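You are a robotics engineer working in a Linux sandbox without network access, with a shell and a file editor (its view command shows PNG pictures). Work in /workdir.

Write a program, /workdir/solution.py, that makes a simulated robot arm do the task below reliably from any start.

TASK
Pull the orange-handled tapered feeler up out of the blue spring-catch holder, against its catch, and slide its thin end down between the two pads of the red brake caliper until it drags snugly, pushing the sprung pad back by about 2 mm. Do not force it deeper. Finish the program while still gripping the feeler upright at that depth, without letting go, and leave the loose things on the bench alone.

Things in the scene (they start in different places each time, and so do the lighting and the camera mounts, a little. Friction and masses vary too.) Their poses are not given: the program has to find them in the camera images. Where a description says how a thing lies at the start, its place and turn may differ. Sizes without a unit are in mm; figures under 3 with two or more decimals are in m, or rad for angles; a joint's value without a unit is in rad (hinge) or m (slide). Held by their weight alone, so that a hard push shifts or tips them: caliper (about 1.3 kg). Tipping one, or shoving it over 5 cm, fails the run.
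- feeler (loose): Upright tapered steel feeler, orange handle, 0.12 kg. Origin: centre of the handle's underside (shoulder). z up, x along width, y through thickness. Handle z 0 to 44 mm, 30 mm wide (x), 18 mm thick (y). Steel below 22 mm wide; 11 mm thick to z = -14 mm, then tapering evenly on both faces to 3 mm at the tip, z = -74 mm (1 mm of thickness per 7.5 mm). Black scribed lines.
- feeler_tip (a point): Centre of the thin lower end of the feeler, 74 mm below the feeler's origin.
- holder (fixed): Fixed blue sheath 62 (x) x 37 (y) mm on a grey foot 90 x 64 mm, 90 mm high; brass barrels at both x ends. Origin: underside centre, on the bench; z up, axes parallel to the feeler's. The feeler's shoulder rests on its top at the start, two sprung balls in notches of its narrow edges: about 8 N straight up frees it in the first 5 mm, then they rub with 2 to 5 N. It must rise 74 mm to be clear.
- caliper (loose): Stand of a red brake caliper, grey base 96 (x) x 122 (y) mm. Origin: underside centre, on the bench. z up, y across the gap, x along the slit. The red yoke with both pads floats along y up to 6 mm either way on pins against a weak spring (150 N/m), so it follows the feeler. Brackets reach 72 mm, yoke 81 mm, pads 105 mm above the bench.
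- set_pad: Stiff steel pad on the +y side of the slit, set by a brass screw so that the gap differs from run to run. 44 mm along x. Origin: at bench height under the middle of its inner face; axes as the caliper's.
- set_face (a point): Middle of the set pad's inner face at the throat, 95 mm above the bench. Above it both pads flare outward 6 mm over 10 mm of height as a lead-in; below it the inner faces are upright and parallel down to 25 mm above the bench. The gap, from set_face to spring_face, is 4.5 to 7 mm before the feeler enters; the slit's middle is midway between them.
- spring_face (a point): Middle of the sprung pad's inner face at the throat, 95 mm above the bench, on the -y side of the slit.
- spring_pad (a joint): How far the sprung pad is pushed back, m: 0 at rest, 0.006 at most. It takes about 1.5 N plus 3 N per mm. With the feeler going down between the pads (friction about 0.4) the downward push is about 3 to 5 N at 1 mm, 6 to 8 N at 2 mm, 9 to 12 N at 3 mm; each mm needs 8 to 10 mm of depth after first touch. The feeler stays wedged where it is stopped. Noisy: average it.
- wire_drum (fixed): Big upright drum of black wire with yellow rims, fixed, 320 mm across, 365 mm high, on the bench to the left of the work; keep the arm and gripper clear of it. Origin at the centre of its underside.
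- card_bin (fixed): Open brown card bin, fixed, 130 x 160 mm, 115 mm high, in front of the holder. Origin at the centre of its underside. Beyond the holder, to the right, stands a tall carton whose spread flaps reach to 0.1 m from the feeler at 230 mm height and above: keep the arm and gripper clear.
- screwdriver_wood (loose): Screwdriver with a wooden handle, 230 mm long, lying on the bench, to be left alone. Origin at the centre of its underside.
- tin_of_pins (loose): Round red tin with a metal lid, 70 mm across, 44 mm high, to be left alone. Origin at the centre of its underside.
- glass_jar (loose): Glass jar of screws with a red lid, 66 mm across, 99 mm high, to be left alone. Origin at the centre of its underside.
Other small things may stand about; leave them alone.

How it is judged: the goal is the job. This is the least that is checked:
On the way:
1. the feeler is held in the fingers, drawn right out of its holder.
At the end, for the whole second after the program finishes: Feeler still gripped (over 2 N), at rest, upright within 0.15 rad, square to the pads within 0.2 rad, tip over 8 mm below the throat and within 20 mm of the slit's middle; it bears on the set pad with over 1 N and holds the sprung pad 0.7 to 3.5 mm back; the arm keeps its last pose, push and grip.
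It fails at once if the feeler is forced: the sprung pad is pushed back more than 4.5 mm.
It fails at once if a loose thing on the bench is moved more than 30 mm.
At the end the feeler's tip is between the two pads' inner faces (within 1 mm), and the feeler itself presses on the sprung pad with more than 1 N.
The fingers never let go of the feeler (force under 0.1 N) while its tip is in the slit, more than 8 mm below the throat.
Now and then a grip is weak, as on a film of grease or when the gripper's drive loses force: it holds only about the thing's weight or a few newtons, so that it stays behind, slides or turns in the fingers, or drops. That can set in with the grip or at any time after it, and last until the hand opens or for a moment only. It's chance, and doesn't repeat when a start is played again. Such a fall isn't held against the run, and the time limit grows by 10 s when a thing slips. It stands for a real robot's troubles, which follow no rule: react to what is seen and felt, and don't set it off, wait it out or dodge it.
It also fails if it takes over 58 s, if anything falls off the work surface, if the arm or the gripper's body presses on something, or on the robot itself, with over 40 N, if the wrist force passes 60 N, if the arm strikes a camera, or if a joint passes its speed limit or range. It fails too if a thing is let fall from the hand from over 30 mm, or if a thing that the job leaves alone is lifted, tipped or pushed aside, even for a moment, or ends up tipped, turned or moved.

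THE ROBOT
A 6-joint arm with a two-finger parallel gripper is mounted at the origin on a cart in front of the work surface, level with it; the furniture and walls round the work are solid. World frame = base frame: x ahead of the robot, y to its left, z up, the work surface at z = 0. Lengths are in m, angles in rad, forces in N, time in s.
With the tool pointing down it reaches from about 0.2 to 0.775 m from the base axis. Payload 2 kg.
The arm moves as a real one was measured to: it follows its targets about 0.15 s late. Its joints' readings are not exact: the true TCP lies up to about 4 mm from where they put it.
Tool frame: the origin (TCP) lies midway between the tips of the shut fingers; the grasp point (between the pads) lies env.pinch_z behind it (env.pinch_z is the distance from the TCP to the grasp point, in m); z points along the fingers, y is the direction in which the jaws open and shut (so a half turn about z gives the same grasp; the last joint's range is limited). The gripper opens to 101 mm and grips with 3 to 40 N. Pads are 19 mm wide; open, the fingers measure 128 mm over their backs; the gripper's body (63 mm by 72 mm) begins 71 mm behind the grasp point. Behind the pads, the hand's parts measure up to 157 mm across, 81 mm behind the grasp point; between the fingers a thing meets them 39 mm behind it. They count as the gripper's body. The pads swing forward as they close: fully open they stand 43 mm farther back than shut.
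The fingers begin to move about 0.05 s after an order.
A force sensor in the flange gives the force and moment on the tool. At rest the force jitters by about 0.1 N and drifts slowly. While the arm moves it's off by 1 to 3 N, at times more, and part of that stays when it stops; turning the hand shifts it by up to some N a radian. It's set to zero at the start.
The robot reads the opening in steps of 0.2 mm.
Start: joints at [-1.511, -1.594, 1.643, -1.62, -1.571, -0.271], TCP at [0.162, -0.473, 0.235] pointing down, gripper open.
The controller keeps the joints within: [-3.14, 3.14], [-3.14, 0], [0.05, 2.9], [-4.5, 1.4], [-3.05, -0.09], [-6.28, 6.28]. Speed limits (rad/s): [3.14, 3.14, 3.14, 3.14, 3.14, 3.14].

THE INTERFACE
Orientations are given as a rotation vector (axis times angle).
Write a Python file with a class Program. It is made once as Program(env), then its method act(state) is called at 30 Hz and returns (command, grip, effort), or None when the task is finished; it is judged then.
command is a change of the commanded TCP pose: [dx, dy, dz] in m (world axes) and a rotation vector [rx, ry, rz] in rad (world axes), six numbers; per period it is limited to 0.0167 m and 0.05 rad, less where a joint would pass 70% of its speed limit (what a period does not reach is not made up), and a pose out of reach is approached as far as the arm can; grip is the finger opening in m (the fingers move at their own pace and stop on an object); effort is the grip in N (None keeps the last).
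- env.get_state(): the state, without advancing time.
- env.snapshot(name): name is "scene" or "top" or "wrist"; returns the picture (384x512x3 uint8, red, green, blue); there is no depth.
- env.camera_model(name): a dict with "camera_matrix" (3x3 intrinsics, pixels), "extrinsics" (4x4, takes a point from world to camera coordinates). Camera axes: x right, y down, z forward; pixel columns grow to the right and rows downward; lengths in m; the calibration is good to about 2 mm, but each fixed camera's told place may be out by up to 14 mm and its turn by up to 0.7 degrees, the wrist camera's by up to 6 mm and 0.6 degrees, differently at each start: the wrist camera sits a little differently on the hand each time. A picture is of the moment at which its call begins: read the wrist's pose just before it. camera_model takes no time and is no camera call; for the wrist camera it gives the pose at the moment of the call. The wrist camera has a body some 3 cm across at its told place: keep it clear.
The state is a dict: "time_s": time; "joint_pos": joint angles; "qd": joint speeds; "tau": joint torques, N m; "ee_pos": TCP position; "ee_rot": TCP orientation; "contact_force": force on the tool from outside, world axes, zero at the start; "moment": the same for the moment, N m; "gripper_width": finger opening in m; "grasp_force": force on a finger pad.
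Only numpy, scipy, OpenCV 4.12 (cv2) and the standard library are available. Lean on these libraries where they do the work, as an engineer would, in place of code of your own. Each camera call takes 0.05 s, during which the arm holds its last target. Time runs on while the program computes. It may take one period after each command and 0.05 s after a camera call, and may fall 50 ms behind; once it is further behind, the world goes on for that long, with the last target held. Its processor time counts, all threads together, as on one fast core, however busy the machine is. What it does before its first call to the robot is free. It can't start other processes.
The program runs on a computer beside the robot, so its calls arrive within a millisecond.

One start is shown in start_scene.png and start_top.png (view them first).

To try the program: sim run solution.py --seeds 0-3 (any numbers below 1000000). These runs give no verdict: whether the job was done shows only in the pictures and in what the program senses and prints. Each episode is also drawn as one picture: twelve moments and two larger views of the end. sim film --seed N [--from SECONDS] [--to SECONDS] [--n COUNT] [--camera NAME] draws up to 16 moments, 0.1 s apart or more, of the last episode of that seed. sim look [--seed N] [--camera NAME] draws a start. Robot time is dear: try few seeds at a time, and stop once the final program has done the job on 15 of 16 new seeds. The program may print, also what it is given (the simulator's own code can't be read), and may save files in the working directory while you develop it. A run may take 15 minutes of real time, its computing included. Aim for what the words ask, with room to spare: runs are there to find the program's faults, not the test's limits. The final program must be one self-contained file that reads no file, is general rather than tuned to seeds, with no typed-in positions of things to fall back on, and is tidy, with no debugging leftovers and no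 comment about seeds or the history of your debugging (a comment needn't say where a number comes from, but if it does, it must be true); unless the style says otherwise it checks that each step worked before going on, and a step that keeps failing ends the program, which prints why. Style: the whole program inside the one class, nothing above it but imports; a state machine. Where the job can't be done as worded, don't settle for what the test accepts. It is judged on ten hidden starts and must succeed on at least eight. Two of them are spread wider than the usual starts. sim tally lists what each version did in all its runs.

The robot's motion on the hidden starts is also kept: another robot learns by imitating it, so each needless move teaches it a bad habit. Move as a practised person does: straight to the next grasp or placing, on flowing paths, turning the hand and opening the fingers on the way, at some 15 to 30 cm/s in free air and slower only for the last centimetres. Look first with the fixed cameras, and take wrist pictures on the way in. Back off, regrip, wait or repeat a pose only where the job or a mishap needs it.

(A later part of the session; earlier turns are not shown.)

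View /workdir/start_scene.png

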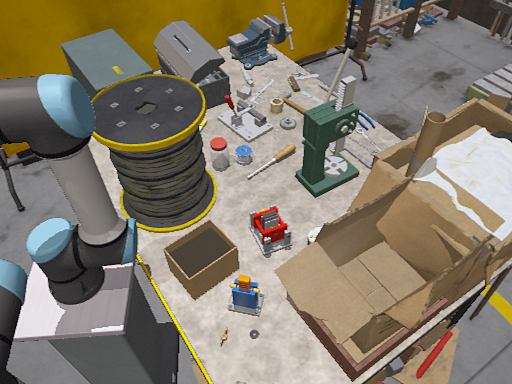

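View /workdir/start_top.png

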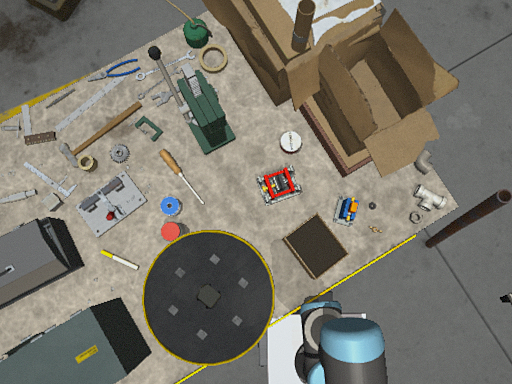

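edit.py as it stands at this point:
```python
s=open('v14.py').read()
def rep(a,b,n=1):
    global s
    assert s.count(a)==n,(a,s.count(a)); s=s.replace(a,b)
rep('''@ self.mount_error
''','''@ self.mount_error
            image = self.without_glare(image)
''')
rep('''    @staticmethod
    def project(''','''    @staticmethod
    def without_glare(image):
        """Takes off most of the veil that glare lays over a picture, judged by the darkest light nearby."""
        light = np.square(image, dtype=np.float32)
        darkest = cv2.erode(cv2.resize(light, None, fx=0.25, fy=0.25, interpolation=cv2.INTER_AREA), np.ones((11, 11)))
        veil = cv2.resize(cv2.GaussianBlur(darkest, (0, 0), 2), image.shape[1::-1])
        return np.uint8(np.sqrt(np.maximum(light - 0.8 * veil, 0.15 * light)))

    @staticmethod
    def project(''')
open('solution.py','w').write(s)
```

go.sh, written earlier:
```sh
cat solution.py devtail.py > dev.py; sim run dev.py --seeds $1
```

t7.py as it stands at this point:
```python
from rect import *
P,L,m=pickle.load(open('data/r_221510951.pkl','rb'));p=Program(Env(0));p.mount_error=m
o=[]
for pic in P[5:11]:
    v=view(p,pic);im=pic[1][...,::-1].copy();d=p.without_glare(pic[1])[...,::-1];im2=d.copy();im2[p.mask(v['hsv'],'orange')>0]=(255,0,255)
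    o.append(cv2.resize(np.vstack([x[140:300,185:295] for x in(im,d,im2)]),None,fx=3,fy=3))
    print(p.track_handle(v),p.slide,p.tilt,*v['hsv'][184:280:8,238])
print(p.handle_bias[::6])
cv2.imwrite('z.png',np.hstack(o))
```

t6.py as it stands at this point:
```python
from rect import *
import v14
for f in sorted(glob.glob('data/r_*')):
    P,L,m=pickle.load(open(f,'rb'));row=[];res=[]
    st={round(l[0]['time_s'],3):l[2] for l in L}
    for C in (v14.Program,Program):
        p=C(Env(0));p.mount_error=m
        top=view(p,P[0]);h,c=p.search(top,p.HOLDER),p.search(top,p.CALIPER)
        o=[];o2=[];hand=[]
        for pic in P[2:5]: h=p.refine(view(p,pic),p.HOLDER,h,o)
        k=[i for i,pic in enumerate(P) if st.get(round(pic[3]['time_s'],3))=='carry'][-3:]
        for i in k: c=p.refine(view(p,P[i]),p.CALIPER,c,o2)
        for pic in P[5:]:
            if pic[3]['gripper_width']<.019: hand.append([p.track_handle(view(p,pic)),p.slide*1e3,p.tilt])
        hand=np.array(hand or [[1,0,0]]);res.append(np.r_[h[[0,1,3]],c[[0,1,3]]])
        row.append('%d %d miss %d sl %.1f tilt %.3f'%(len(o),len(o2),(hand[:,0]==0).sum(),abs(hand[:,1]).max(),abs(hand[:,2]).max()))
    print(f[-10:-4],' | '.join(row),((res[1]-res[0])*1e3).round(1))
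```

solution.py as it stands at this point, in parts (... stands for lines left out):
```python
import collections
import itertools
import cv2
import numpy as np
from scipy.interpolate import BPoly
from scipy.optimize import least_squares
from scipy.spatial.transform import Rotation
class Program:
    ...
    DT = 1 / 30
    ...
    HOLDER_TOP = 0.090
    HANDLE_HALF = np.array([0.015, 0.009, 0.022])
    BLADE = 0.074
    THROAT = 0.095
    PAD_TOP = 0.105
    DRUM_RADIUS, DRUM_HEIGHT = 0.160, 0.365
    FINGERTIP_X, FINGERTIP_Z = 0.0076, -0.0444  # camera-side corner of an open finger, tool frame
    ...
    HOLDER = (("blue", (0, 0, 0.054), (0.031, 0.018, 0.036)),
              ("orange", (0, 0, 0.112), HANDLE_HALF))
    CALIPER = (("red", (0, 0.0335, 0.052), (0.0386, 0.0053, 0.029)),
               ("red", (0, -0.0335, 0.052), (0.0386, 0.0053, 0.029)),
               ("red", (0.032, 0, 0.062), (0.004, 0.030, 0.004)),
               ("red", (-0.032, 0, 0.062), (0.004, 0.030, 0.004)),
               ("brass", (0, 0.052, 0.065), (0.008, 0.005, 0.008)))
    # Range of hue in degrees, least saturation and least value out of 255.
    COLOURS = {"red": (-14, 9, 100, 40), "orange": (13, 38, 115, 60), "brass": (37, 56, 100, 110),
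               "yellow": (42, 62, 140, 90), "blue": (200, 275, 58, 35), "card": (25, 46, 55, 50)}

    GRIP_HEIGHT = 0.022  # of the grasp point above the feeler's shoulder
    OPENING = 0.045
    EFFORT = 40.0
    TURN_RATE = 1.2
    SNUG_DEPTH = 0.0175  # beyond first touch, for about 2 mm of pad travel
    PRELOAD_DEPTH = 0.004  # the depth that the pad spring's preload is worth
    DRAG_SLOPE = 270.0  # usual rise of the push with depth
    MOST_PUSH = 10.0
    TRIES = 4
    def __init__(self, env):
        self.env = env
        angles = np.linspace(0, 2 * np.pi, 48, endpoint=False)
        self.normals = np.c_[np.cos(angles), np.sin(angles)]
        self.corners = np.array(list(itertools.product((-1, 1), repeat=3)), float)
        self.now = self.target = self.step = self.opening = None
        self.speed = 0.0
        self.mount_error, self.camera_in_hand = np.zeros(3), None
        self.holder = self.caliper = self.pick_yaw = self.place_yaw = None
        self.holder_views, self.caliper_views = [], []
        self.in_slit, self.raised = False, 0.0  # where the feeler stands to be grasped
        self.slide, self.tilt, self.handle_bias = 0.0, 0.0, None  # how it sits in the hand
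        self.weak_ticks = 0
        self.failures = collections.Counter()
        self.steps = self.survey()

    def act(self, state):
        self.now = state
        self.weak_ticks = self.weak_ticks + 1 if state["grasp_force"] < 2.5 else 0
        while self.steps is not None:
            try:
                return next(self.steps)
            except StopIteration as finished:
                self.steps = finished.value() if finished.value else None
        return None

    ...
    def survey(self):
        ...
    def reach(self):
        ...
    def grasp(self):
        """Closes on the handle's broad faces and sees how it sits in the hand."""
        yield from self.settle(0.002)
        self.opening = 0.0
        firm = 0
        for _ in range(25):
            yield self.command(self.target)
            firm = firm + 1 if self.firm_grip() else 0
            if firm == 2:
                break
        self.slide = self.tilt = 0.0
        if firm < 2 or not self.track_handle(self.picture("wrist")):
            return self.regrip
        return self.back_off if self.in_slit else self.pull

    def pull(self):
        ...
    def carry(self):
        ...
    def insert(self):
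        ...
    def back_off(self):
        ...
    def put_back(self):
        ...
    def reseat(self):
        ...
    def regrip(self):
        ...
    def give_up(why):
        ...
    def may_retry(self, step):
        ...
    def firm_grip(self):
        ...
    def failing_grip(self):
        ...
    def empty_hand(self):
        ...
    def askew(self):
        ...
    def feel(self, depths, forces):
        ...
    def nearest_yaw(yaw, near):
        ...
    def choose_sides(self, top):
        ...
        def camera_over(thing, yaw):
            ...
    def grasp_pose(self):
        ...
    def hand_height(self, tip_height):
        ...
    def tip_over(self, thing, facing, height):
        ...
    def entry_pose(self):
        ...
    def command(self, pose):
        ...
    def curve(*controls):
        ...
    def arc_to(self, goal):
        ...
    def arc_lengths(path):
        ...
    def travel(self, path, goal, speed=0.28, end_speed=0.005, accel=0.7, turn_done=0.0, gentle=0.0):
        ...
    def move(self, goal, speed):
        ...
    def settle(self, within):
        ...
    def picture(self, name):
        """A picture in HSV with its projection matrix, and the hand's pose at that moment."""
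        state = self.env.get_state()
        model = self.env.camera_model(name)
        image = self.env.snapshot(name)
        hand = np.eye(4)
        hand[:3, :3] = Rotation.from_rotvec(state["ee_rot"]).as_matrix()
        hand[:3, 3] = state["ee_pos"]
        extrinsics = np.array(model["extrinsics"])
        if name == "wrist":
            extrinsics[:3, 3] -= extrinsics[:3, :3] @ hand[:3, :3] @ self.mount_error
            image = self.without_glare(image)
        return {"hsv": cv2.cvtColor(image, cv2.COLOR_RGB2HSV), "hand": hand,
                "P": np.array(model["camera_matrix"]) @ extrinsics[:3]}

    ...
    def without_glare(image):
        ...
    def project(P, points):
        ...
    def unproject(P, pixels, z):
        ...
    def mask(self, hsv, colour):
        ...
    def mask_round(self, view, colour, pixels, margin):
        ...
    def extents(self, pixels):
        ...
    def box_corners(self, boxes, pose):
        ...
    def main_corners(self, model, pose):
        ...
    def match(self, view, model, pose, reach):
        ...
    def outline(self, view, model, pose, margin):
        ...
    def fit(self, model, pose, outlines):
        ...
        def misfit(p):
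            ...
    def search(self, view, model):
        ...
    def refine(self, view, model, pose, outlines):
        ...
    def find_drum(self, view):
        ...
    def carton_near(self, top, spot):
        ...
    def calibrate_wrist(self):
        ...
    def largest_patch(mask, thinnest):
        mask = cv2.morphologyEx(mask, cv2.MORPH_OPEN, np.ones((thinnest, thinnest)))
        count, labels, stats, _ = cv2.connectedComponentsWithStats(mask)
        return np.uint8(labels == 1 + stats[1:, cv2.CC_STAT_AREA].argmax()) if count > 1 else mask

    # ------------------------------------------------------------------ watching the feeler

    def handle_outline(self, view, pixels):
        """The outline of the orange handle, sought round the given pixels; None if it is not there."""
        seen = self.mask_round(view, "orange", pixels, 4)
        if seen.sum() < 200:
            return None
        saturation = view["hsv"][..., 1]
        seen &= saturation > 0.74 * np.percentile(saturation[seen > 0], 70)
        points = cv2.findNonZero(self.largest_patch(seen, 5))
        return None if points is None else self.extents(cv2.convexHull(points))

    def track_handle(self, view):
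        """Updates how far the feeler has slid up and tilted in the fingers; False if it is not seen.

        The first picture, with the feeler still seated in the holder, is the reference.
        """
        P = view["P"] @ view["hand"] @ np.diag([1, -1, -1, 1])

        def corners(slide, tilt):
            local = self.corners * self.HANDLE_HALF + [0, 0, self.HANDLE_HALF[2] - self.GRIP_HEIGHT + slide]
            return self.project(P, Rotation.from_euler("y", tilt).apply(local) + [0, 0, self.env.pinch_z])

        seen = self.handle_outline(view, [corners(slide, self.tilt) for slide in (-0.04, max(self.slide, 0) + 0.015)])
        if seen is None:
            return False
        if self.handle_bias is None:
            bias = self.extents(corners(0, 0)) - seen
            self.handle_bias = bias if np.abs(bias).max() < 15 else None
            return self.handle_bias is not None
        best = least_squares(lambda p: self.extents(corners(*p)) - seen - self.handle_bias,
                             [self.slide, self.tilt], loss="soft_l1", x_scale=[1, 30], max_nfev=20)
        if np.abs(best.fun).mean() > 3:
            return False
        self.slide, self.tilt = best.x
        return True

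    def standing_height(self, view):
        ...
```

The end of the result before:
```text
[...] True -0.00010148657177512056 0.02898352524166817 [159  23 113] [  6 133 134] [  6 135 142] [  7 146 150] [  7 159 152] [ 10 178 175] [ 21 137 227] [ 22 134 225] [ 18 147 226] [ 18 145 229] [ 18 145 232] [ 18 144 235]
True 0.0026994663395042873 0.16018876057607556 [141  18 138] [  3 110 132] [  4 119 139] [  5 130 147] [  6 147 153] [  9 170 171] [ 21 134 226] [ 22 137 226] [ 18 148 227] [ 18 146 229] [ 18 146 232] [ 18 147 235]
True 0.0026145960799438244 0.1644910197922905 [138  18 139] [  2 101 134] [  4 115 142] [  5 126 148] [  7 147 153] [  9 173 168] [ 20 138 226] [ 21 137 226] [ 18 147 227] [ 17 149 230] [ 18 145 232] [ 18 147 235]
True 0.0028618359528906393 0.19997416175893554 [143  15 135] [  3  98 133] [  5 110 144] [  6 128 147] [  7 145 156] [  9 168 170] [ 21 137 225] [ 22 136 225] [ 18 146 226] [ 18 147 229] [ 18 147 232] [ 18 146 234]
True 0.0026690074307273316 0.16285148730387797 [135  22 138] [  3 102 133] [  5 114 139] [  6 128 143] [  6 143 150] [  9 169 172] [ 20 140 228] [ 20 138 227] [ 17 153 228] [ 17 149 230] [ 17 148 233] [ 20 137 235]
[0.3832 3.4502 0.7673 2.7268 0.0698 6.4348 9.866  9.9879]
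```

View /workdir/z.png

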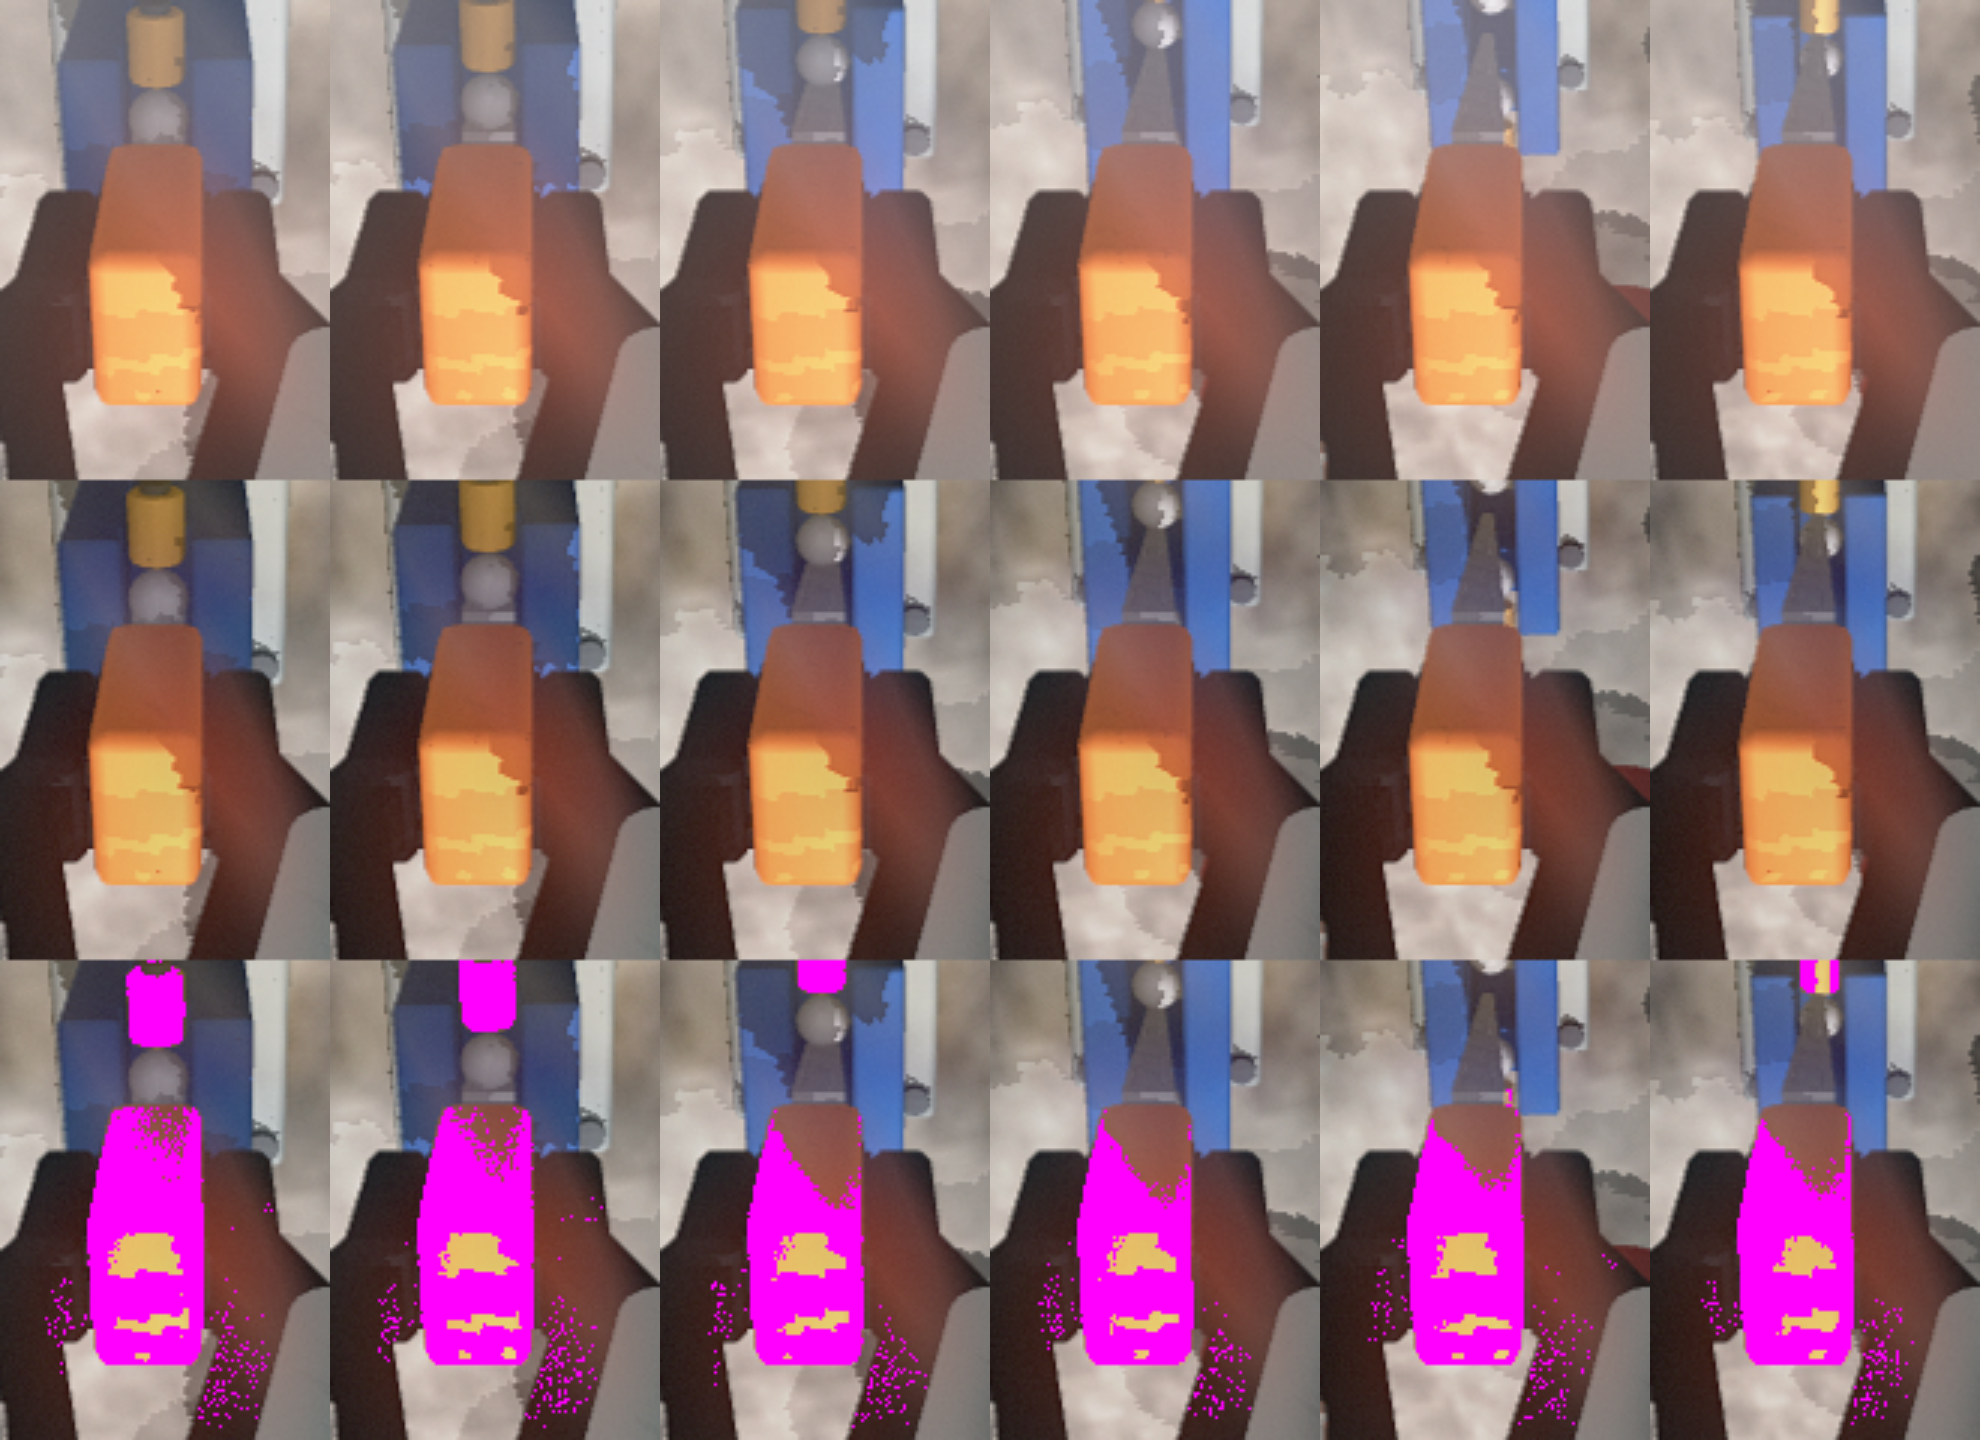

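```bash
cd /workdir; cat > edit.py <<'E'
s=open('solution.py').read()
def rep(a,b,n=1):
    global s
    assert s.count(a)==n,(a,s.count(a)); s=s.replace(a,b)
a=s.index('    def handle_outline');b=s.index('    def track_handle')
s=s[:a]+'''    def handle_outline(self, view, pixels):
        """The outline of the orange handle, sought round the given pixels; None if it is not there.

        Glare and smudges shift its colour, so the surely orange part is grown out to the nearest edges.
        """
        sure = self.mask_round(view, "orange", pixels, 4)
        if sure.sum() < 200:
            return None
        saturation = view["hsv"][..., 1]
        sure &= saturation > 0.74 * np.percentile(saturation[sure > 0], 70)
        sure = cv2.erode(self.largest_patch(sure, 5), np.ones((3, 3)))
        markers = np.int32(2 * (1 - self.mask_round(view, "warm", pixels, 7)) + sure)
        handle = self.largest_patch(np.uint8(cv2.watershed(view["rgb"], markers) == 1), 5)
        points = cv2.findNonZero(handle)
        return None if points is None else self.extents(cv2.convexHull(points))

'''+s[b:]
rep('''return {"hsv": cv2''','''return {"rgb": image, "hsv": cv2''')
rep('A picture in HSV with its','A picture with its')
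rep('''"card": (25, 46, 55, 50)}''','''"card": (25, 46, 55, 50),
               "warm": (-14, 50, 60, 50)}''')
open('solution.py','w').write(s)
E
python3 edit.py; python3 t7.py | cut -c1-60; python3 t6.py | cut -c1-90
```

```text
True 0.0 0.0 [157  19 118] [  6 130 135] [  6 137 145] [  7 
True 0.00012013139149033838 -0.0028325954650673564 [159  23 
True 0.00021240406155120868 0.008247476095027496 [141  18 13
True 0.0002223756834029848 0.008203447258093724 [138  18 139
True 7.705050504492972e-05 -0.004907752071747681 [143  15 13
True 0.00022103582006414508 0.007684982342468849 [135  22 13
[1.3832 3.4502 1.7673 3.4339 1.0698 4.3135 3.866  5.7452]
494664 2 3 miss 0 sl 0.2 tilt 0.011 | 2 3 miss 0 sl 0.3 tilt 0.007 [ 0.2  0.1 -4.5  0.2  0
494784 3 3 miss 0 sl 1.5 tilt 0.029 | 3 3 miss 0 sl 1.4 tilt 0.045 [-0.1  0.1 -0.6  0.1  0
494812 2 3 miss 0 sl 0.2 tilt 0.017 | 2 3 miss 0 sl 0.1 tilt 0.005 [ 0.1  0.  -3.5  0.  -0
878948 3 3 miss 0 sl 0.2 tilt 0.009 | 3 3 miss 0 sl 0.2 tilt 0.008 [ 0.1 -0.1  0.  -0.  -0
879359 3 3 miss 0 sl 0.4 tilt 0.011 | 3 3 miss 0 sl 5.6 tilt 1.211 [ 0.   0.  -0.4  0.1  0
879397 3 3 miss 0 sl 0.3 tilt 0.014 | 3 3 miss 1 sl 2.1 tilt 0.061 [ 0.1  0.1  4.4  0.  -0
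880020 3 3 miss 0 sl 0.2 tilt 0.022 | 3 3 miss 0 sl 0.3 tilt 0.025 [ 0.1 -0.  -1.8  0.1  0
971789 3 3 miss 0 sl 0.3 tilt 0.011 | 3 3 miss 0 sl 0.3 tilt 0.015 [-0.2  0.1  8.3 -0.   0
977215 3 3 miss 0 sl 0.2 tilt 0.012 | 3 3 miss 0 sl 4.2 tilt 0.092 [ 0.4 -0.1 -2.5  0.1  0
978366 3 3 miss 0 sl 0.5 tilt 0.017 | 3 3 miss 0 sl 0.5 tilt 0.018 [-0.1 -0.3  0.6 -0.  -0
980206 3 3 miss 0 sl 0.1 tilt 0.016 | 3 3 miss 0 sl 2.9 tilt 0.829 [ 0.2  0.  -0.1  0.3  0
038364 3 3 miss 0 sl 0.1 tilt 0.016 | 3 3 miss 0 sl 0.3 tilt 0.021 [ 0.   0.3 -5.  -0.   0
045742 3 3 miss 0 sl 0.2 tilt 0.011 | 3 3 miss 0 sl 0.3 tilt 0.015 [ 0.1 -0.  -3.8  0.1  0
588680 3 3 miss 0 sl 0.1 tilt 0.018 | 3 3 miss 0 sl 0.2 tilt 0.011 [-0.  -0.1  1.8  0.   0
588964 3 3 miss 0 sl 0.2 tilt 0.015 | 3 3 miss 0 sl 0.3 tilt 0.036 [ 0.2 -0.2 -3.8  0.  -0
589170 3 3 miss 0 sl 2.3 tilt 0.011 | 3 3 miss 0 sl 2.3 tilt 0.012 [ 0.   0.1 -0.2  0.   0
589275 3 0 miss 0 sl 0.0 tilt 0.000 | 3 0 miss 0 sl 0.0 tilt 0.000 [-0.5  0.5 -4.4  0.   0
652725 2 3 miss 0 sl 0.2 tilt 0.013 | 2 3 miss 0 sl 3.2 tilt 0.864 [ 0.4 -0.3 -0.1  0.   0
694864 3 3 miss 0 sl 0.1 tilt 0.015 | 3 3 miss 0 sl 0.2 tilt 0.006 [ 0.1 -0.  -3.1  0.1 -0
702458 3 3 miss 0 sl 0.3 tilt 0.015 | 3 3 miss 0 sl 0.2 tilt 0.026 [-0.4  0.7 -2.2 -0.   0
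725977 2 3 miss 0 sl 0.1 tilt 0.014 | 3 3 miss 0 sl 0.2 tilt 0.017 [ 0.2 -0.1 -0.9 -0.   0
021676 2 3 miss 0 sl 2.1 tilt 0.017 | 2 3 miss 0 sl 2.3 tilt 0.028 [ 0.5 -0.3 -3.9  0.   0
221762 3 3 miss 0 sl 29.6 tilt 0.102 | 3 3 miss 0 sl 29.0 tilt 0.088 [-0.4  0.2  4.7 -0.  
354637 3 3 miss 0 sl 27.7 tilt 0.043 | 3 3 miss 0 sl 27.1 tilt 0.043 [ 0.1  0.  -1.8  0.  
436102 3 3 miss 0 sl 3.0 tilt 0.020 | 3 3 miss 0 sl 3.3 tilt 0.023 [ 0.4 -0.1 -8.8  0.   0
544755 3 3 miss 0 sl 7.0 tilt 0.043 | 3 3 miss 0 sl 10.9 tilt 0.083 [0.2 0.  0.4 0.  0.  3
749966 3 3 miss 0 sl 2.3 tilt 0.012 | 3 3 miss 0 sl 2.3 tilt 0.020 [-0.1 -0.   4.3 -0.  -0
257040 0 0 miss 0 sl 0.0 tilt 0.000 | 3 0 miss 0 sl 0.0 tilt 0.000 [  6.9  17.3 -41.7   0.
510951 0 0 miss 0 sl 3.5 tilt 0.206 | 3 0 miss 0 sl 0.2 tilt 0.008 [  6.3  17.  -33.5   0.
```

```bash
cd /workdir; cat > edit.py <<'E'
s=open('solution.py').read()
def rep(a,b,n=1):
    global s
    assert s.count(a)==n,(a,s.count(a)); s=s.replace(a,b)
a=s.index('        Glare and smudges');b=s.index('    def track_handle')
s=s[:a]+'''        A smudge on the lens can shift the colour of its shaded lower end, uppermost in the picture,
        so at that end the surely orange part is grown out to the nearest edges.
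        """
        sure = self.mask_round(view, "orange", pixels, 4)
        if sure.sum() < 200:
            return None
        saturation = view["hsv"][..., 1]
        sure &= saturation > 0.74 * np.percentile(saturation[sure > 0], 70)
        sure = self.largest_patch(sure, 5)
        if not sure.any():
            return None
        left, top, width, height = cv2.boundingRect(sure)
        end = np.s_[max(top - 25, 0):top + height // 3, left:left + width]
        markers = np.full(sure.shape, 2, np.int32)
        markers[end] = 2 - 2 * self.mask(view["hsv"][end], "warm")
        markers[sure > 0] = 1
        handle = self.largest_patch(np.uint8(cv2.watershed(view["rgb"], markers) == 1), 5)
        return self.extents(cv2.convexHull(cv2.findNonZero(handle)))

'''+s[b:]
open('solution.py','w').write(s)
E
python3 edit.py; python3 t7.py | cut -c1-60; python3 t6.py | cut -c1-74
```

```text
True 0.0 0.0 [157  19 118] [  6 130 135] [  6 137 145] [  7 
True -0.0003338431787752363 0.009984635935950547 [159  23 11
True 0.000150234642136758 0.009031753877841919 [141  18 138]
True 3.2478183250792887e-05 0.01304136439081027 [138  18 139
True -0.0004161848431795464 0.009749203358504235 [143  15 13
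True 8.842515421838572e-05 0.011068415347812268 [135  22 138
[0.3832 3.4502 0.7673 2.7268 0.0698 4.3135 3.866  5.7452]
494664 2 3 miss 0 sl 0.2 tilt 0.011 | 2 3 miss 0 sl 0.3 tilt 0.011 [ 0.2  
494784 3 3 miss 0 sl 1.5 tilt 0.029 | 3 3 miss 0 sl 1.5 tilt 0.030 [-0.1  
494812 2 3 miss 0 sl 0.2 tilt 0.017 | 2 3 miss 0 sl 0.2 tilt 0.017 [ 0.1  
878948 3 3 miss 0 sl 0.2 tilt 0.009 | 3 3 miss 0 sl 0.2 tilt 0.014 [ 0.1 -
879359 3 3 miss 0 sl 0.4 tilt 0.011 | 3 3 miss 0 sl 0.3 tilt 0.013 [ 0.   
879397 3 3 miss 0 sl 0.3 tilt 0.014 | 3 3 miss 0 sl 0.4 tilt 0.015 [ 0.1  
880020 3 3 miss 0 sl 0.2 tilt 0.022 | 3 3 miss 0 sl 0.1 tilt 0.023 [ 0.1 -
971789 3 3 miss 0 sl 0.3 tilt 0.011 | 3 3 miss 0 sl 0.3 tilt 0.010 [-0.2  
977215 3 3 miss 0 sl 0.2 tilt 0.012 | 3 3 miss 0 sl 1.0 tilt 0.139 [ 0.4 -
978366 3 3 miss 0 sl 0.5 tilt 0.017 | 3 3 miss 0 sl 0.3 tilt 0.011 [-0.1 -
980206 3 3 miss 0 sl 0.1 tilt 0.016 | 3 3 miss 0 sl 3.0 tilt 0.836 [ 0.2  
038364 3 3 miss 0 sl 0.1 tilt 0.016 | 3 3 miss 0 sl 0.1 tilt 0.018 [ 0.   
045742 3 3 miss 0 sl 0.2 tilt 0.011 | 3 3 miss 0 sl 0.2 tilt 0.013 [ 0.1 -
588680 3 3 miss 0 sl 0.1 tilt 0.018 | 3 3 miss 0 sl 0.1 tilt 0.020 [-0.  -
588964 3 3 miss 0 sl 0.2 tilt 0.015 | 3 3 miss 0 sl 0.3 tilt 0.015 [ 0.2 -
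589170 3 3 miss 0 sl 2.3 tilt 0.011 | 3 3 miss 0 sl 2.3 tilt 0.012 [ 0.   
589275 3 0 miss 0 sl 0.0 tilt 0.000 | 3 0 miss 0 sl 0.0 tilt 0.000 [-0.5  
652725 2 3 miss 0 sl 0.2 tilt 0.013 | 2 3 miss 0 sl 0.3 tilt 0.014 [ 0.4 -
694864 3 3 miss 0 sl 0.1 tilt 0.015 | 3 3 miss 0 sl 0.1 tilt 0.016 [ 0.1 -
702458 3 3 miss 0 sl 0.3 tilt 0.015 | 3 3 miss 0 sl 0.2 tilt 0.019 [-0.4  
725977 2 3 miss 0 sl 0.1 tilt 0.014 | 3 3 miss 0 sl 0.1 tilt 0.017 [ 0.2 -
021676 2 3 miss 0 sl 2.1 tilt 0.017 | 2 3 miss 0 sl 2.1 tilt 0.019 [ 0.5 -
221762 3 3 miss 0 sl 29.6 tilt 0.102 | 3 3 miss 0 sl 29.6 tilt 0.101 [-0.4
354637 3 3 miss 0 sl 27.7 tilt 0.043 | 3 3 miss 0 sl 27.7 tilt 0.045 [ 0.1
436102 3 3 miss 0 sl 3.0 tilt 0.020 | 3 3 miss 0 sl 3.0 tilt 0.021 [ 0.4 -
544755 3 3 miss 0 sl 7.0 tilt 0.043 | 3 3 miss 0 sl 7.0 tilt 0.043 [0.2 0.
749966 3 3 miss 0 sl 2.3 tilt 0.012 | 3 3 miss 0 sl 2.3 tilt 0.014 [-0.1 -
257040 0 0 miss 0 sl 0.0 tilt 0.000 | 3 0 miss 0 sl 0.0 tilt 0.000 [  6.9 
510951 0 0 miss 0 sl 3.5 tilt 0.206 | 3 0 miss 0 sl 0.4 tilt 0.021 [  6.3
```

```bash
cd /workdir; cat > edit.py <<'E'
s=open('solution.py').read()
def rep(a,b,n=1):
    global s
    assert s.count(a)==n,(a,s.count(a)); s=s.replace(a,b)
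a=s.index('        A smudge on the lens');b=s.index('    def track_handle')
s=s[:a]+'''        A smudge on the lens can shift the colour of its shaded shoulder, uppermost in the picture,
        so there any warm colour counts, as far as the grey blade.
        """
        seen = self.mask_round(view, "orange", pixels, 4)
        if seen.sum() < 200:
            return None
        saturation = view["hsv"][..., 1]
        seen &= saturation > 0.74 * np.percentile(saturation[seen > 0], 70)
        handle = self.largest_patch(seen, 5)
        if not handle.any():
            return None
        left, top, width, height = cv2.boundingRect(handle)
        warm = self.mask(view["hsv"][:top + height // 2, left:left + width], "warm")
        blade_rows = np.flatnonzero(warm[:, width // 3:2 * width // 3 + 1].mean(1) < 0.7)
        shoulder = blade_rows.max(initial=max(top - 40, 0)) + 1
        if handle[shoulder:shoulder + 6, left + width // 2].sum() < 3:
            handle[shoulder:len(warm), left:left + width] |= warm[shoulder:]
        return self.extents(cv2.convexHull(cv2.findNonZero(handle)))

'''+s[b:]
rep('''return {"rgb": image, "hsv": cv2''','''return {"hsv": cv2''')
rep('A picture with its','A picture in HSV with its')
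rep('''        self.weak_ticks = 0
''','''        self.weak_ticks, self.faltered = 0, False
''')
rep('''< 2.5 else 0
''','''< 2.5 else 0
        self.faltered |= not self.firm_grip()
''')
rep('''        self.slide = self.tilt = 0.0
''','''        self.slide, self.tilt = 0.0, 0.0
        self.faltered = self.in_slit or self.raised > 0.02
''')
rep('''        self.slide, self.tilt = best.x
''','''        self.slide, self.tilt = best.x[0], best.x[1] if self.faltered else 0.0
''')
rep('''is the reference.
''','''is the reference. A tilt is
        believed only if the grip has faltered or the feeler was taken while it stood loosely.
''')
rep('''[self.slide, self.tilt], loss="soft_l1", x_scale=[1, 30], max_nfev=20)''','''[self.slide, self.tilt], bounds=([-0.05, -0.35], [0.04, 0.35]),
                             loss="soft_l1", x_scale=[1, 30], max_nfev=20)''')
open('solution.py','w').write(s)
E
python3 edit.py; sed -i 's/p=Program(Env(0));/p=Program(Env(0));p.faltered=True;/' t7.py;  sed -i 's/p=C(Env(0));/p=C(Env(0));p.faltered=True;/' t6.py; python3 t7.py | cut -c1-60; python3 t6.py | cut -c1-74
```

```text
True 0.0 0.0 [157  19 118] [  6 130 135] [  6 137 145] [  7 
True -0.00028154283939840687 0.014307991122683968 [159  23 1
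True 0.0001410506459476079 0.005919699021438838 [141  18 138
True 3.079387264213309e-05 0.011890733393941163 [138  18 139
True -0.0004246848723391142 0.010197829727596763 [143  15 13
True 8.92416061568979e-05 0.010488826319574644 [135  22 138]
[0.3832 3.4502 0.7673 2.7268 0.0698 3.6064 2.866  4.331 ]
494664 2 3 miss 0 sl 0.2 tilt 0.011 | 2 3 miss 0 sl 0.3 tilt 0.011 [ 0.2  
494784 3 3 miss 0 sl 1.5 tilt 0.029 | 3 3 miss 0 sl 1.5 tilt 0.030 [-0.1  
494812 2 3 miss 0 sl 0.2 tilt 0.017 | 2 3 miss 0 sl 0.2 tilt 0.017 [ 0.1  
878948 3 3 miss 0 sl 0.2 tilt 0.009 | 3 3 miss 0 sl 0.2 tilt 0.014 [ 0.1 -
879359 3 3 miss 0 sl 0.4 tilt 0.011 | 3 3 miss 0 sl 0.3 tilt 0.012 [ 0.   
879397 3 3 miss 0 sl 0.3 tilt 0.014 | 3 3 miss 0 sl 0.4 tilt 0.015 [ 0.1  
880020 3 3 miss 0 sl 0.2 tilt 0.022 | 3 3 miss 0 sl 0.1 tilt 0.023 [ 0.1 -
971789 3 3 miss 0 sl 0.3 tilt 0.011 | 3 3 miss 0 sl 0.3 tilt 0.010 [-0.2  
977215 3 3 miss 0 sl 0.2 tilt 0.012 | 3 3 miss 0 sl 0.4 tilt 0.011 [ 0.4 -
978366 3 3 miss 0 sl 0.5 tilt 0.017 | 3 3 miss 0 sl 0.3 tilt 0.011 [-0.1 -
980206 3 3 miss 0 sl 0.1 tilt 0.016 | 3 3 miss 0 sl 0.1 tilt 0.016 [ 0.2  
038364 3 3 miss 0 sl 0.1 tilt 0.016 | 3 3 miss 0 sl 0.1 tilt 0.018 [ 0.   
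045742 3 3 miss 0 sl 0.2 tilt 0.011 | 3 3 miss 0 sl 0.2 tilt 0.013 [ 0.1 -
588680 3 3 miss 0 sl 0.1 tilt 0.018 | 3 3 miss 0 sl 0.1 tilt 0.020 [-0.  -
588964 3 3 miss 0 sl 0.2 tilt 0.015 | 3 3 miss 0 sl 0.3 tilt 0.015 [ 0.2 -
589170 3 3 miss 0 sl 2.3 tilt 0.011 | 3 3 miss 0 sl 2.3 tilt 0.012 [ 0.   
589275 3 0 miss 0 sl 0.0 tilt 0.000 | 3 0 miss 0 sl 0.0 tilt 0.000 [-0.5  
652725 2 3 miss 0 sl 0.2 tilt 0.013 | 2 3 miss 0 sl 0.3 tilt 0.014 [ 0.4 -
694864 3 3 miss 0 sl 0.1 tilt 0.015 | 3 3 miss 0 sl 0.1 tilt 0.016 [ 0.1 -
702458 3 3 miss 0 sl 0.3 tilt 0.015 | 3 3 miss 0 sl 0.2 tilt 0.019 [-0.4  
725977 2 3 miss 0 sl 0.1 tilt 0.014 | 3 3 miss 0 sl 0.1 tilt 0.014 [ 0.2 -
021676 2 3 miss 0 sl 2.1 tilt 0.017 | 2 3 miss 0 sl 2.1 tilt 0.017 [ 0.5 -
221762 3 3 miss 0 sl 29.6 tilt 0.102 | 3 3 miss 0 sl 29.6 tilt 0.101 [-0.4
354637 3 3 miss 0 sl 27.7 tilt 0.043 | 3 3 miss 0 sl 27.7 tilt 0.045 [ 0.1
436102 3 3 miss 0 sl 3.0 tilt 0.020 | 3 3 miss 0 sl 3.0 tilt 0.021 [ 0.4 -
544755 3 3 miss 0 sl 7.0 tilt 0.043 | 3 3 miss 0 sl 7.0 tilt 0.043 [0.2 0.
749966 3 3 miss 0 sl 2.3 tilt 0.012 | 3 3 miss 0 sl 2.3 tilt 0.013 [-0.1 -
257040 0 0 miss 0 sl 0.0 tilt 0.000 | 3 0 miss 0 sl 0.0 tilt 0.000 [  6.9 
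510951 0 0 miss 0 sl 3.5 tilt 0.206 | 3 0 miss 0 sl 0.4 tilt 0.020 [  6.3
```

```bash
cd /workdir; sh go.sh 301-301 | cut -c1-150 | tee o1.txt; grep -q Snug o1.txt && { sim run solution.py --seeds 400-407 | grep -v -e drawn -e printed:;  sim run solution.py --seeds 408-415 | grep -v -e drawn -e printed:; python3 -c "
import glob,cv2,numpy as np
o=[]
for s in range(400,416):
    im=cv2.imread(glob.glob('pics/film_*_%d.png'%s)[0]);c=cv2.resize(im[770:1030,160:420],(480,480),interpolation=cv2.INTER_CUBIC);c=cv2.convertScaleAbs(c,alpha=1.4);cv2.putText(c,str(s),(5,25),0,.9,(0,255,0),2);o.append(c)
cv2.imwrite('z.png',np.vstack([np.hstack(o[i:i+4]) for i in range(0,16,4)]))"; sim tally | tail -2; }
```

View /workdir/z.png

```text
seed 301: ran (10.95 s, 0.07 s of it while the program computed)
  peaks (forces smoothed over 0.04 s; joint_speed as a share of its limit): {'wrist_N': 5.44, 'joint_speed': 0.5}
  printed:
    data/r_221984699.pkl
    sides [-2.8  -3.51] mount [ 1.1  1.1 -1.3]
      2.53 refine True [ 0.5945  0.0348  0.     -2.8636] [  9.4501  18.3833   0.     -62.7779]
      2.78 refine True [ 0.5918  0.0332  0.     -2.8143] [-2.6324 -1.6696  0.     49.2676]
      5.77 refine True [ 0.6298  0.191   0.     -0.3761] [ 8.0813 16.3485  0.     -6.0121]
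    Snug: 17.1 mm past first touch, pushing 5.5 N; the feeler slid 0 mm in the fingers.
    9.6 None [0.6289 0.1899 0.1292] [1.8725 1.7506 4.122 ] 36.5 0.017034
seed 301 drawn, picture: /workdir/pics/film_76_301.png
1 run
seed 400: ran (12.83 s, 0.07 s of it while the program computed)
  peaks (forces smoothed over 0.04 s; joint_speed as a share of its limit): {'wrist_N': 4.93, 'joint_speed': 0.53}
    The grip failed at 4.6 s.
    The grip failed at 6.0 s.
    Snug: 17.0 mm past first touch, pushing 4.3 N; the feeler slid 0 mm in the fingers.
seed 401: ran (10.82 s, 0.08 s of it while the program computed)
  peaks (forces smoothed over 0.04 s; joint_speed as a share of its limit): {'wrist_N': 5.4, 'joint_speed': 0.44}
    Snug: 17.0 mm past first touch, pushing 4.8 N; the feeler slid 0 mm in the fingers.
seed 402: ran (12.57 s, 0.12 s of it while the program computed)
  peaks (forces smoothed over 0.04 s; joint_speed as a share of its limit): {'wrist_N': 5.43, 'joint_speed': 0.53}
    Snug: 16.8 mm past first touch, pushing 5.0 N; the feeler slid 0 mm in the fingers.
seed 403: ran (10.62 s, 0.08 s of it while the program computed)
  peaks (forces smoothed over 0.04 s; joint_speed as a share of its limit): {'wrist_N': 5.36, 'joint_speed': 0.46}
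    Snug: 17.1 mm past first touch, pushing 4.6 N; the feeler slid 0 mm in the fingers.
seed 404: ran (10.99 s, 0.09 s of it while the program computed)
  peaks (forces smoothed over 0.04 s; joint_speed as a share of its limit): {'wrist_N': 5.02, 'joint_speed': 0.27}
    Snug: 17.0 mm past first touch, pushing 4.7 N; the feeler slid 0 mm in the fingers.
seed 405: ran (10.63 s, 0.05 s of it while the program computed)
  peaks (forces smoothed over 0.04 s; joint_speed as a share of its limit): {'wrist_N': 6.62, 'joint_speed': 0.53}
    Snug: 16.2 mm past first touch, pushing 5.3 N; the feeler slid 0 mm in the fingers.
seed 406: ran (10.57 s, 0.07 s of it while the program computed)
  peaks (forces smoothed over 0.04 s; joint_speed as a share of its limit): {'wrist_N': 5.66, 'joint_speed': 0.59}
    Snug: 16.9 mm past first touch, pushing 4.8 N; the feeler slid 0 mm in the fingers.
seed 407: ran (10.96 s, 0.07 s of it while the program computed)
  peaks (forces smoothed over 0.04 s; joint_speed as a share of its limit): {'wrist_N': 5.34, 'joint_speed': 0.52}
    Snug: 17.0 mm past first touch, pushing 5.0 N; the feeler slid 0 mm in the fingers.
8 run
seed 408: ran (10.87 s, 0.11 s of it while the program computed)
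  peaks (forces smoothed over 0.04 s; joint_speed as a share of its limit): {'wrist_N': 5.27, 'joint_speed': 0.53}
    Snug: 17.1 mm past first touch, pushing 5.4 N; the feeler slid 0 mm in the fingers.
seed 409: ran (11.12 s, 0.1 s of it while the program computed)
  peaks (forces smoothed over 0.04 s; joint_speed as a share of its limit): {'wrist_N': 5.33, 'joint_speed': 0.45}
    Snug: 17.0 mm past first touch, pushing 4.9 N; the feeler slid 0 mm in the fingers.
seed 410: ran (10.52 s, 0.08 s of it while the program computed)
  peaks (forces smoothed over 0.04 s; joint_speed as a share of its limit): {'wrist_N': 5.1, 'joint_speed': 0.53}
    Snug: 17.0 mm past first touch, pushing 5.1 N; the feeler slid 0 mm in the fingers.
seed 411: ran (10.17 s, 0.1 s of it while the program computed)
  peaks (forces smoothed over 0.04 s; joint_speed as a share of its limit): {'wrist_N': 5.23, 'joint_speed': 0.49}
    Snug: 17.1 mm past first touch, pushing 4.9 N; the feeler slid 0 mm in the fingers.
seed 412: ran (12.62 s, 0.1 s of it while the program computed)
  peaks (forces smoothed over 0.04 s; joint_speed as a share of its limit): {'wrist_N': 5.39, 'joint_speed': 0.52}
    Snug: 17.4 mm past first touch, pushing 4.5 N; the feeler slid 0 mm in the fingers.
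seed 413: ran (10.17 s, 0.07 s of it while the program computed)
  peaks (forces smoothed over 0.04 s; joint_speed as a share of its limit): {'wrist_N': 5.38, 'joint_speed': 0.58}
    Snug: 17.0 mm past first touch, pushing 4.5 N; the feeler slid 4 mm in the fingers.
seed 414: ran (10.43 s, 0.07 s of it while the program computed)
  peaks (forces smoothed over 0.04 s; joint_speed as a share of its limit): {'wrist_N': 5.49, 'joint_speed': 0.48}
    Snug: 16.9 mm past first touch, pushing 5.0 N; the feeler slid 0 mm in the fingers.
seed 415: ran (10.87 s, 0.12 s of it while the program computed)
  peaks (forces smoothed over 0.04 s; joint_speed as a share of its limit): {'wrist_N': 5.88, 'joint_speed': 0.58}
    Snug: 17.0 mm past first touch, pushing 5.2 N; the feeler slid 0 mm in the fingers.
8 run
version 17, dev.py: 1 runs, on seeds 301; peak wrist force 5 N, highest fall 0 mm, largest shift of a thing to be left alone 0 mm
version 18, solution.py as it stands: 16 runs, on seeds 400-415; peak wrist force 7 N, highest fall 0 mm, largest shift of a thing to be left alone 0 mm
```

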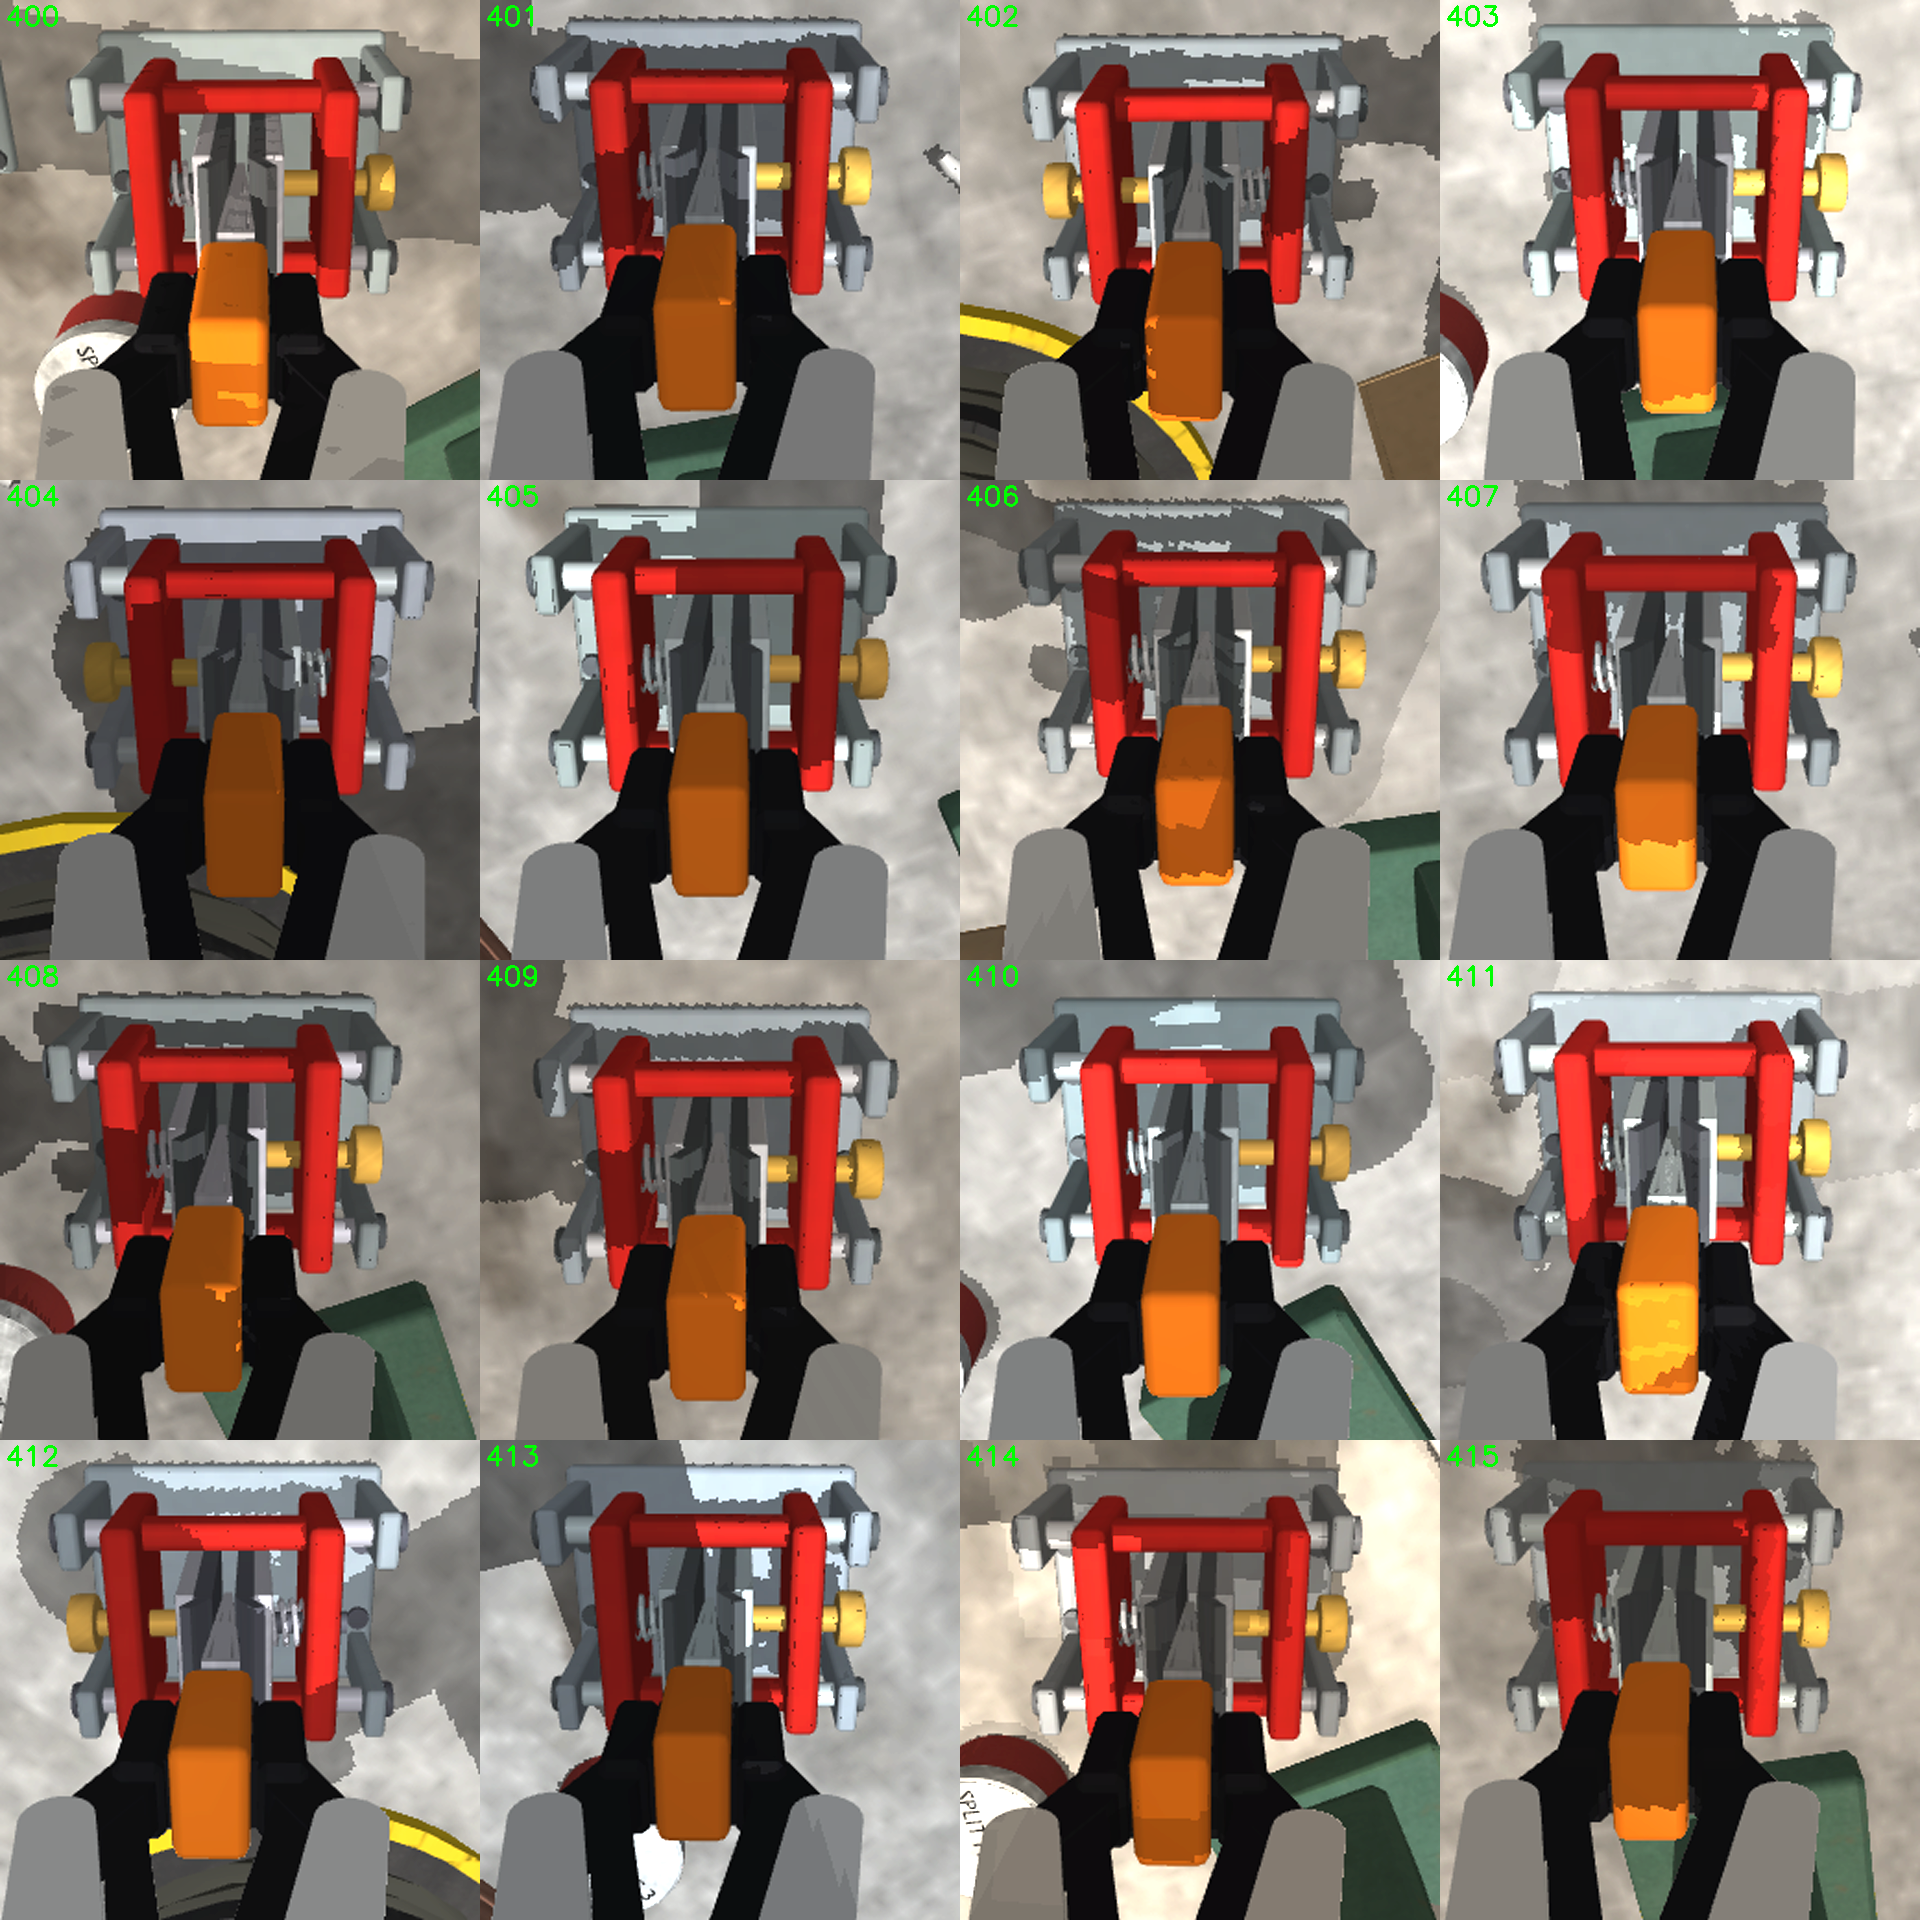

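```bash
cd /workdir; grep -n -i -E "seed|note\(|debug|pickle|open\(" solution.py; grep -n -E "^[^ ]" solution.py; wc -l solution.py; mkdir -p dev && mv data *.png *.txt *.sh dev/ && mv dev/start_*.png . ; for f in *.py; do [ $f = solution.py ] || mv $f dev/; done; rm -rf __pycache__; ls; sim tally | tail -1
```

```text
1:import collections
2:import itertools
4:import cv2
5:import numpy as np
6:from scipy.interpolate import BPoly
7:from scipy.optimize import least_squares
8:from scipy.spatial.transform import Rotation
11:class Program:
664 solution.py
dev
pics
solution.py
start_scene.png
start_top.png
version 18, solution.py as it stands: 16 runs, on seeds 400-415; peak wrist force 7 N, highest fall 0 mm, largest shift of a thing to be left alone 0 mm
```

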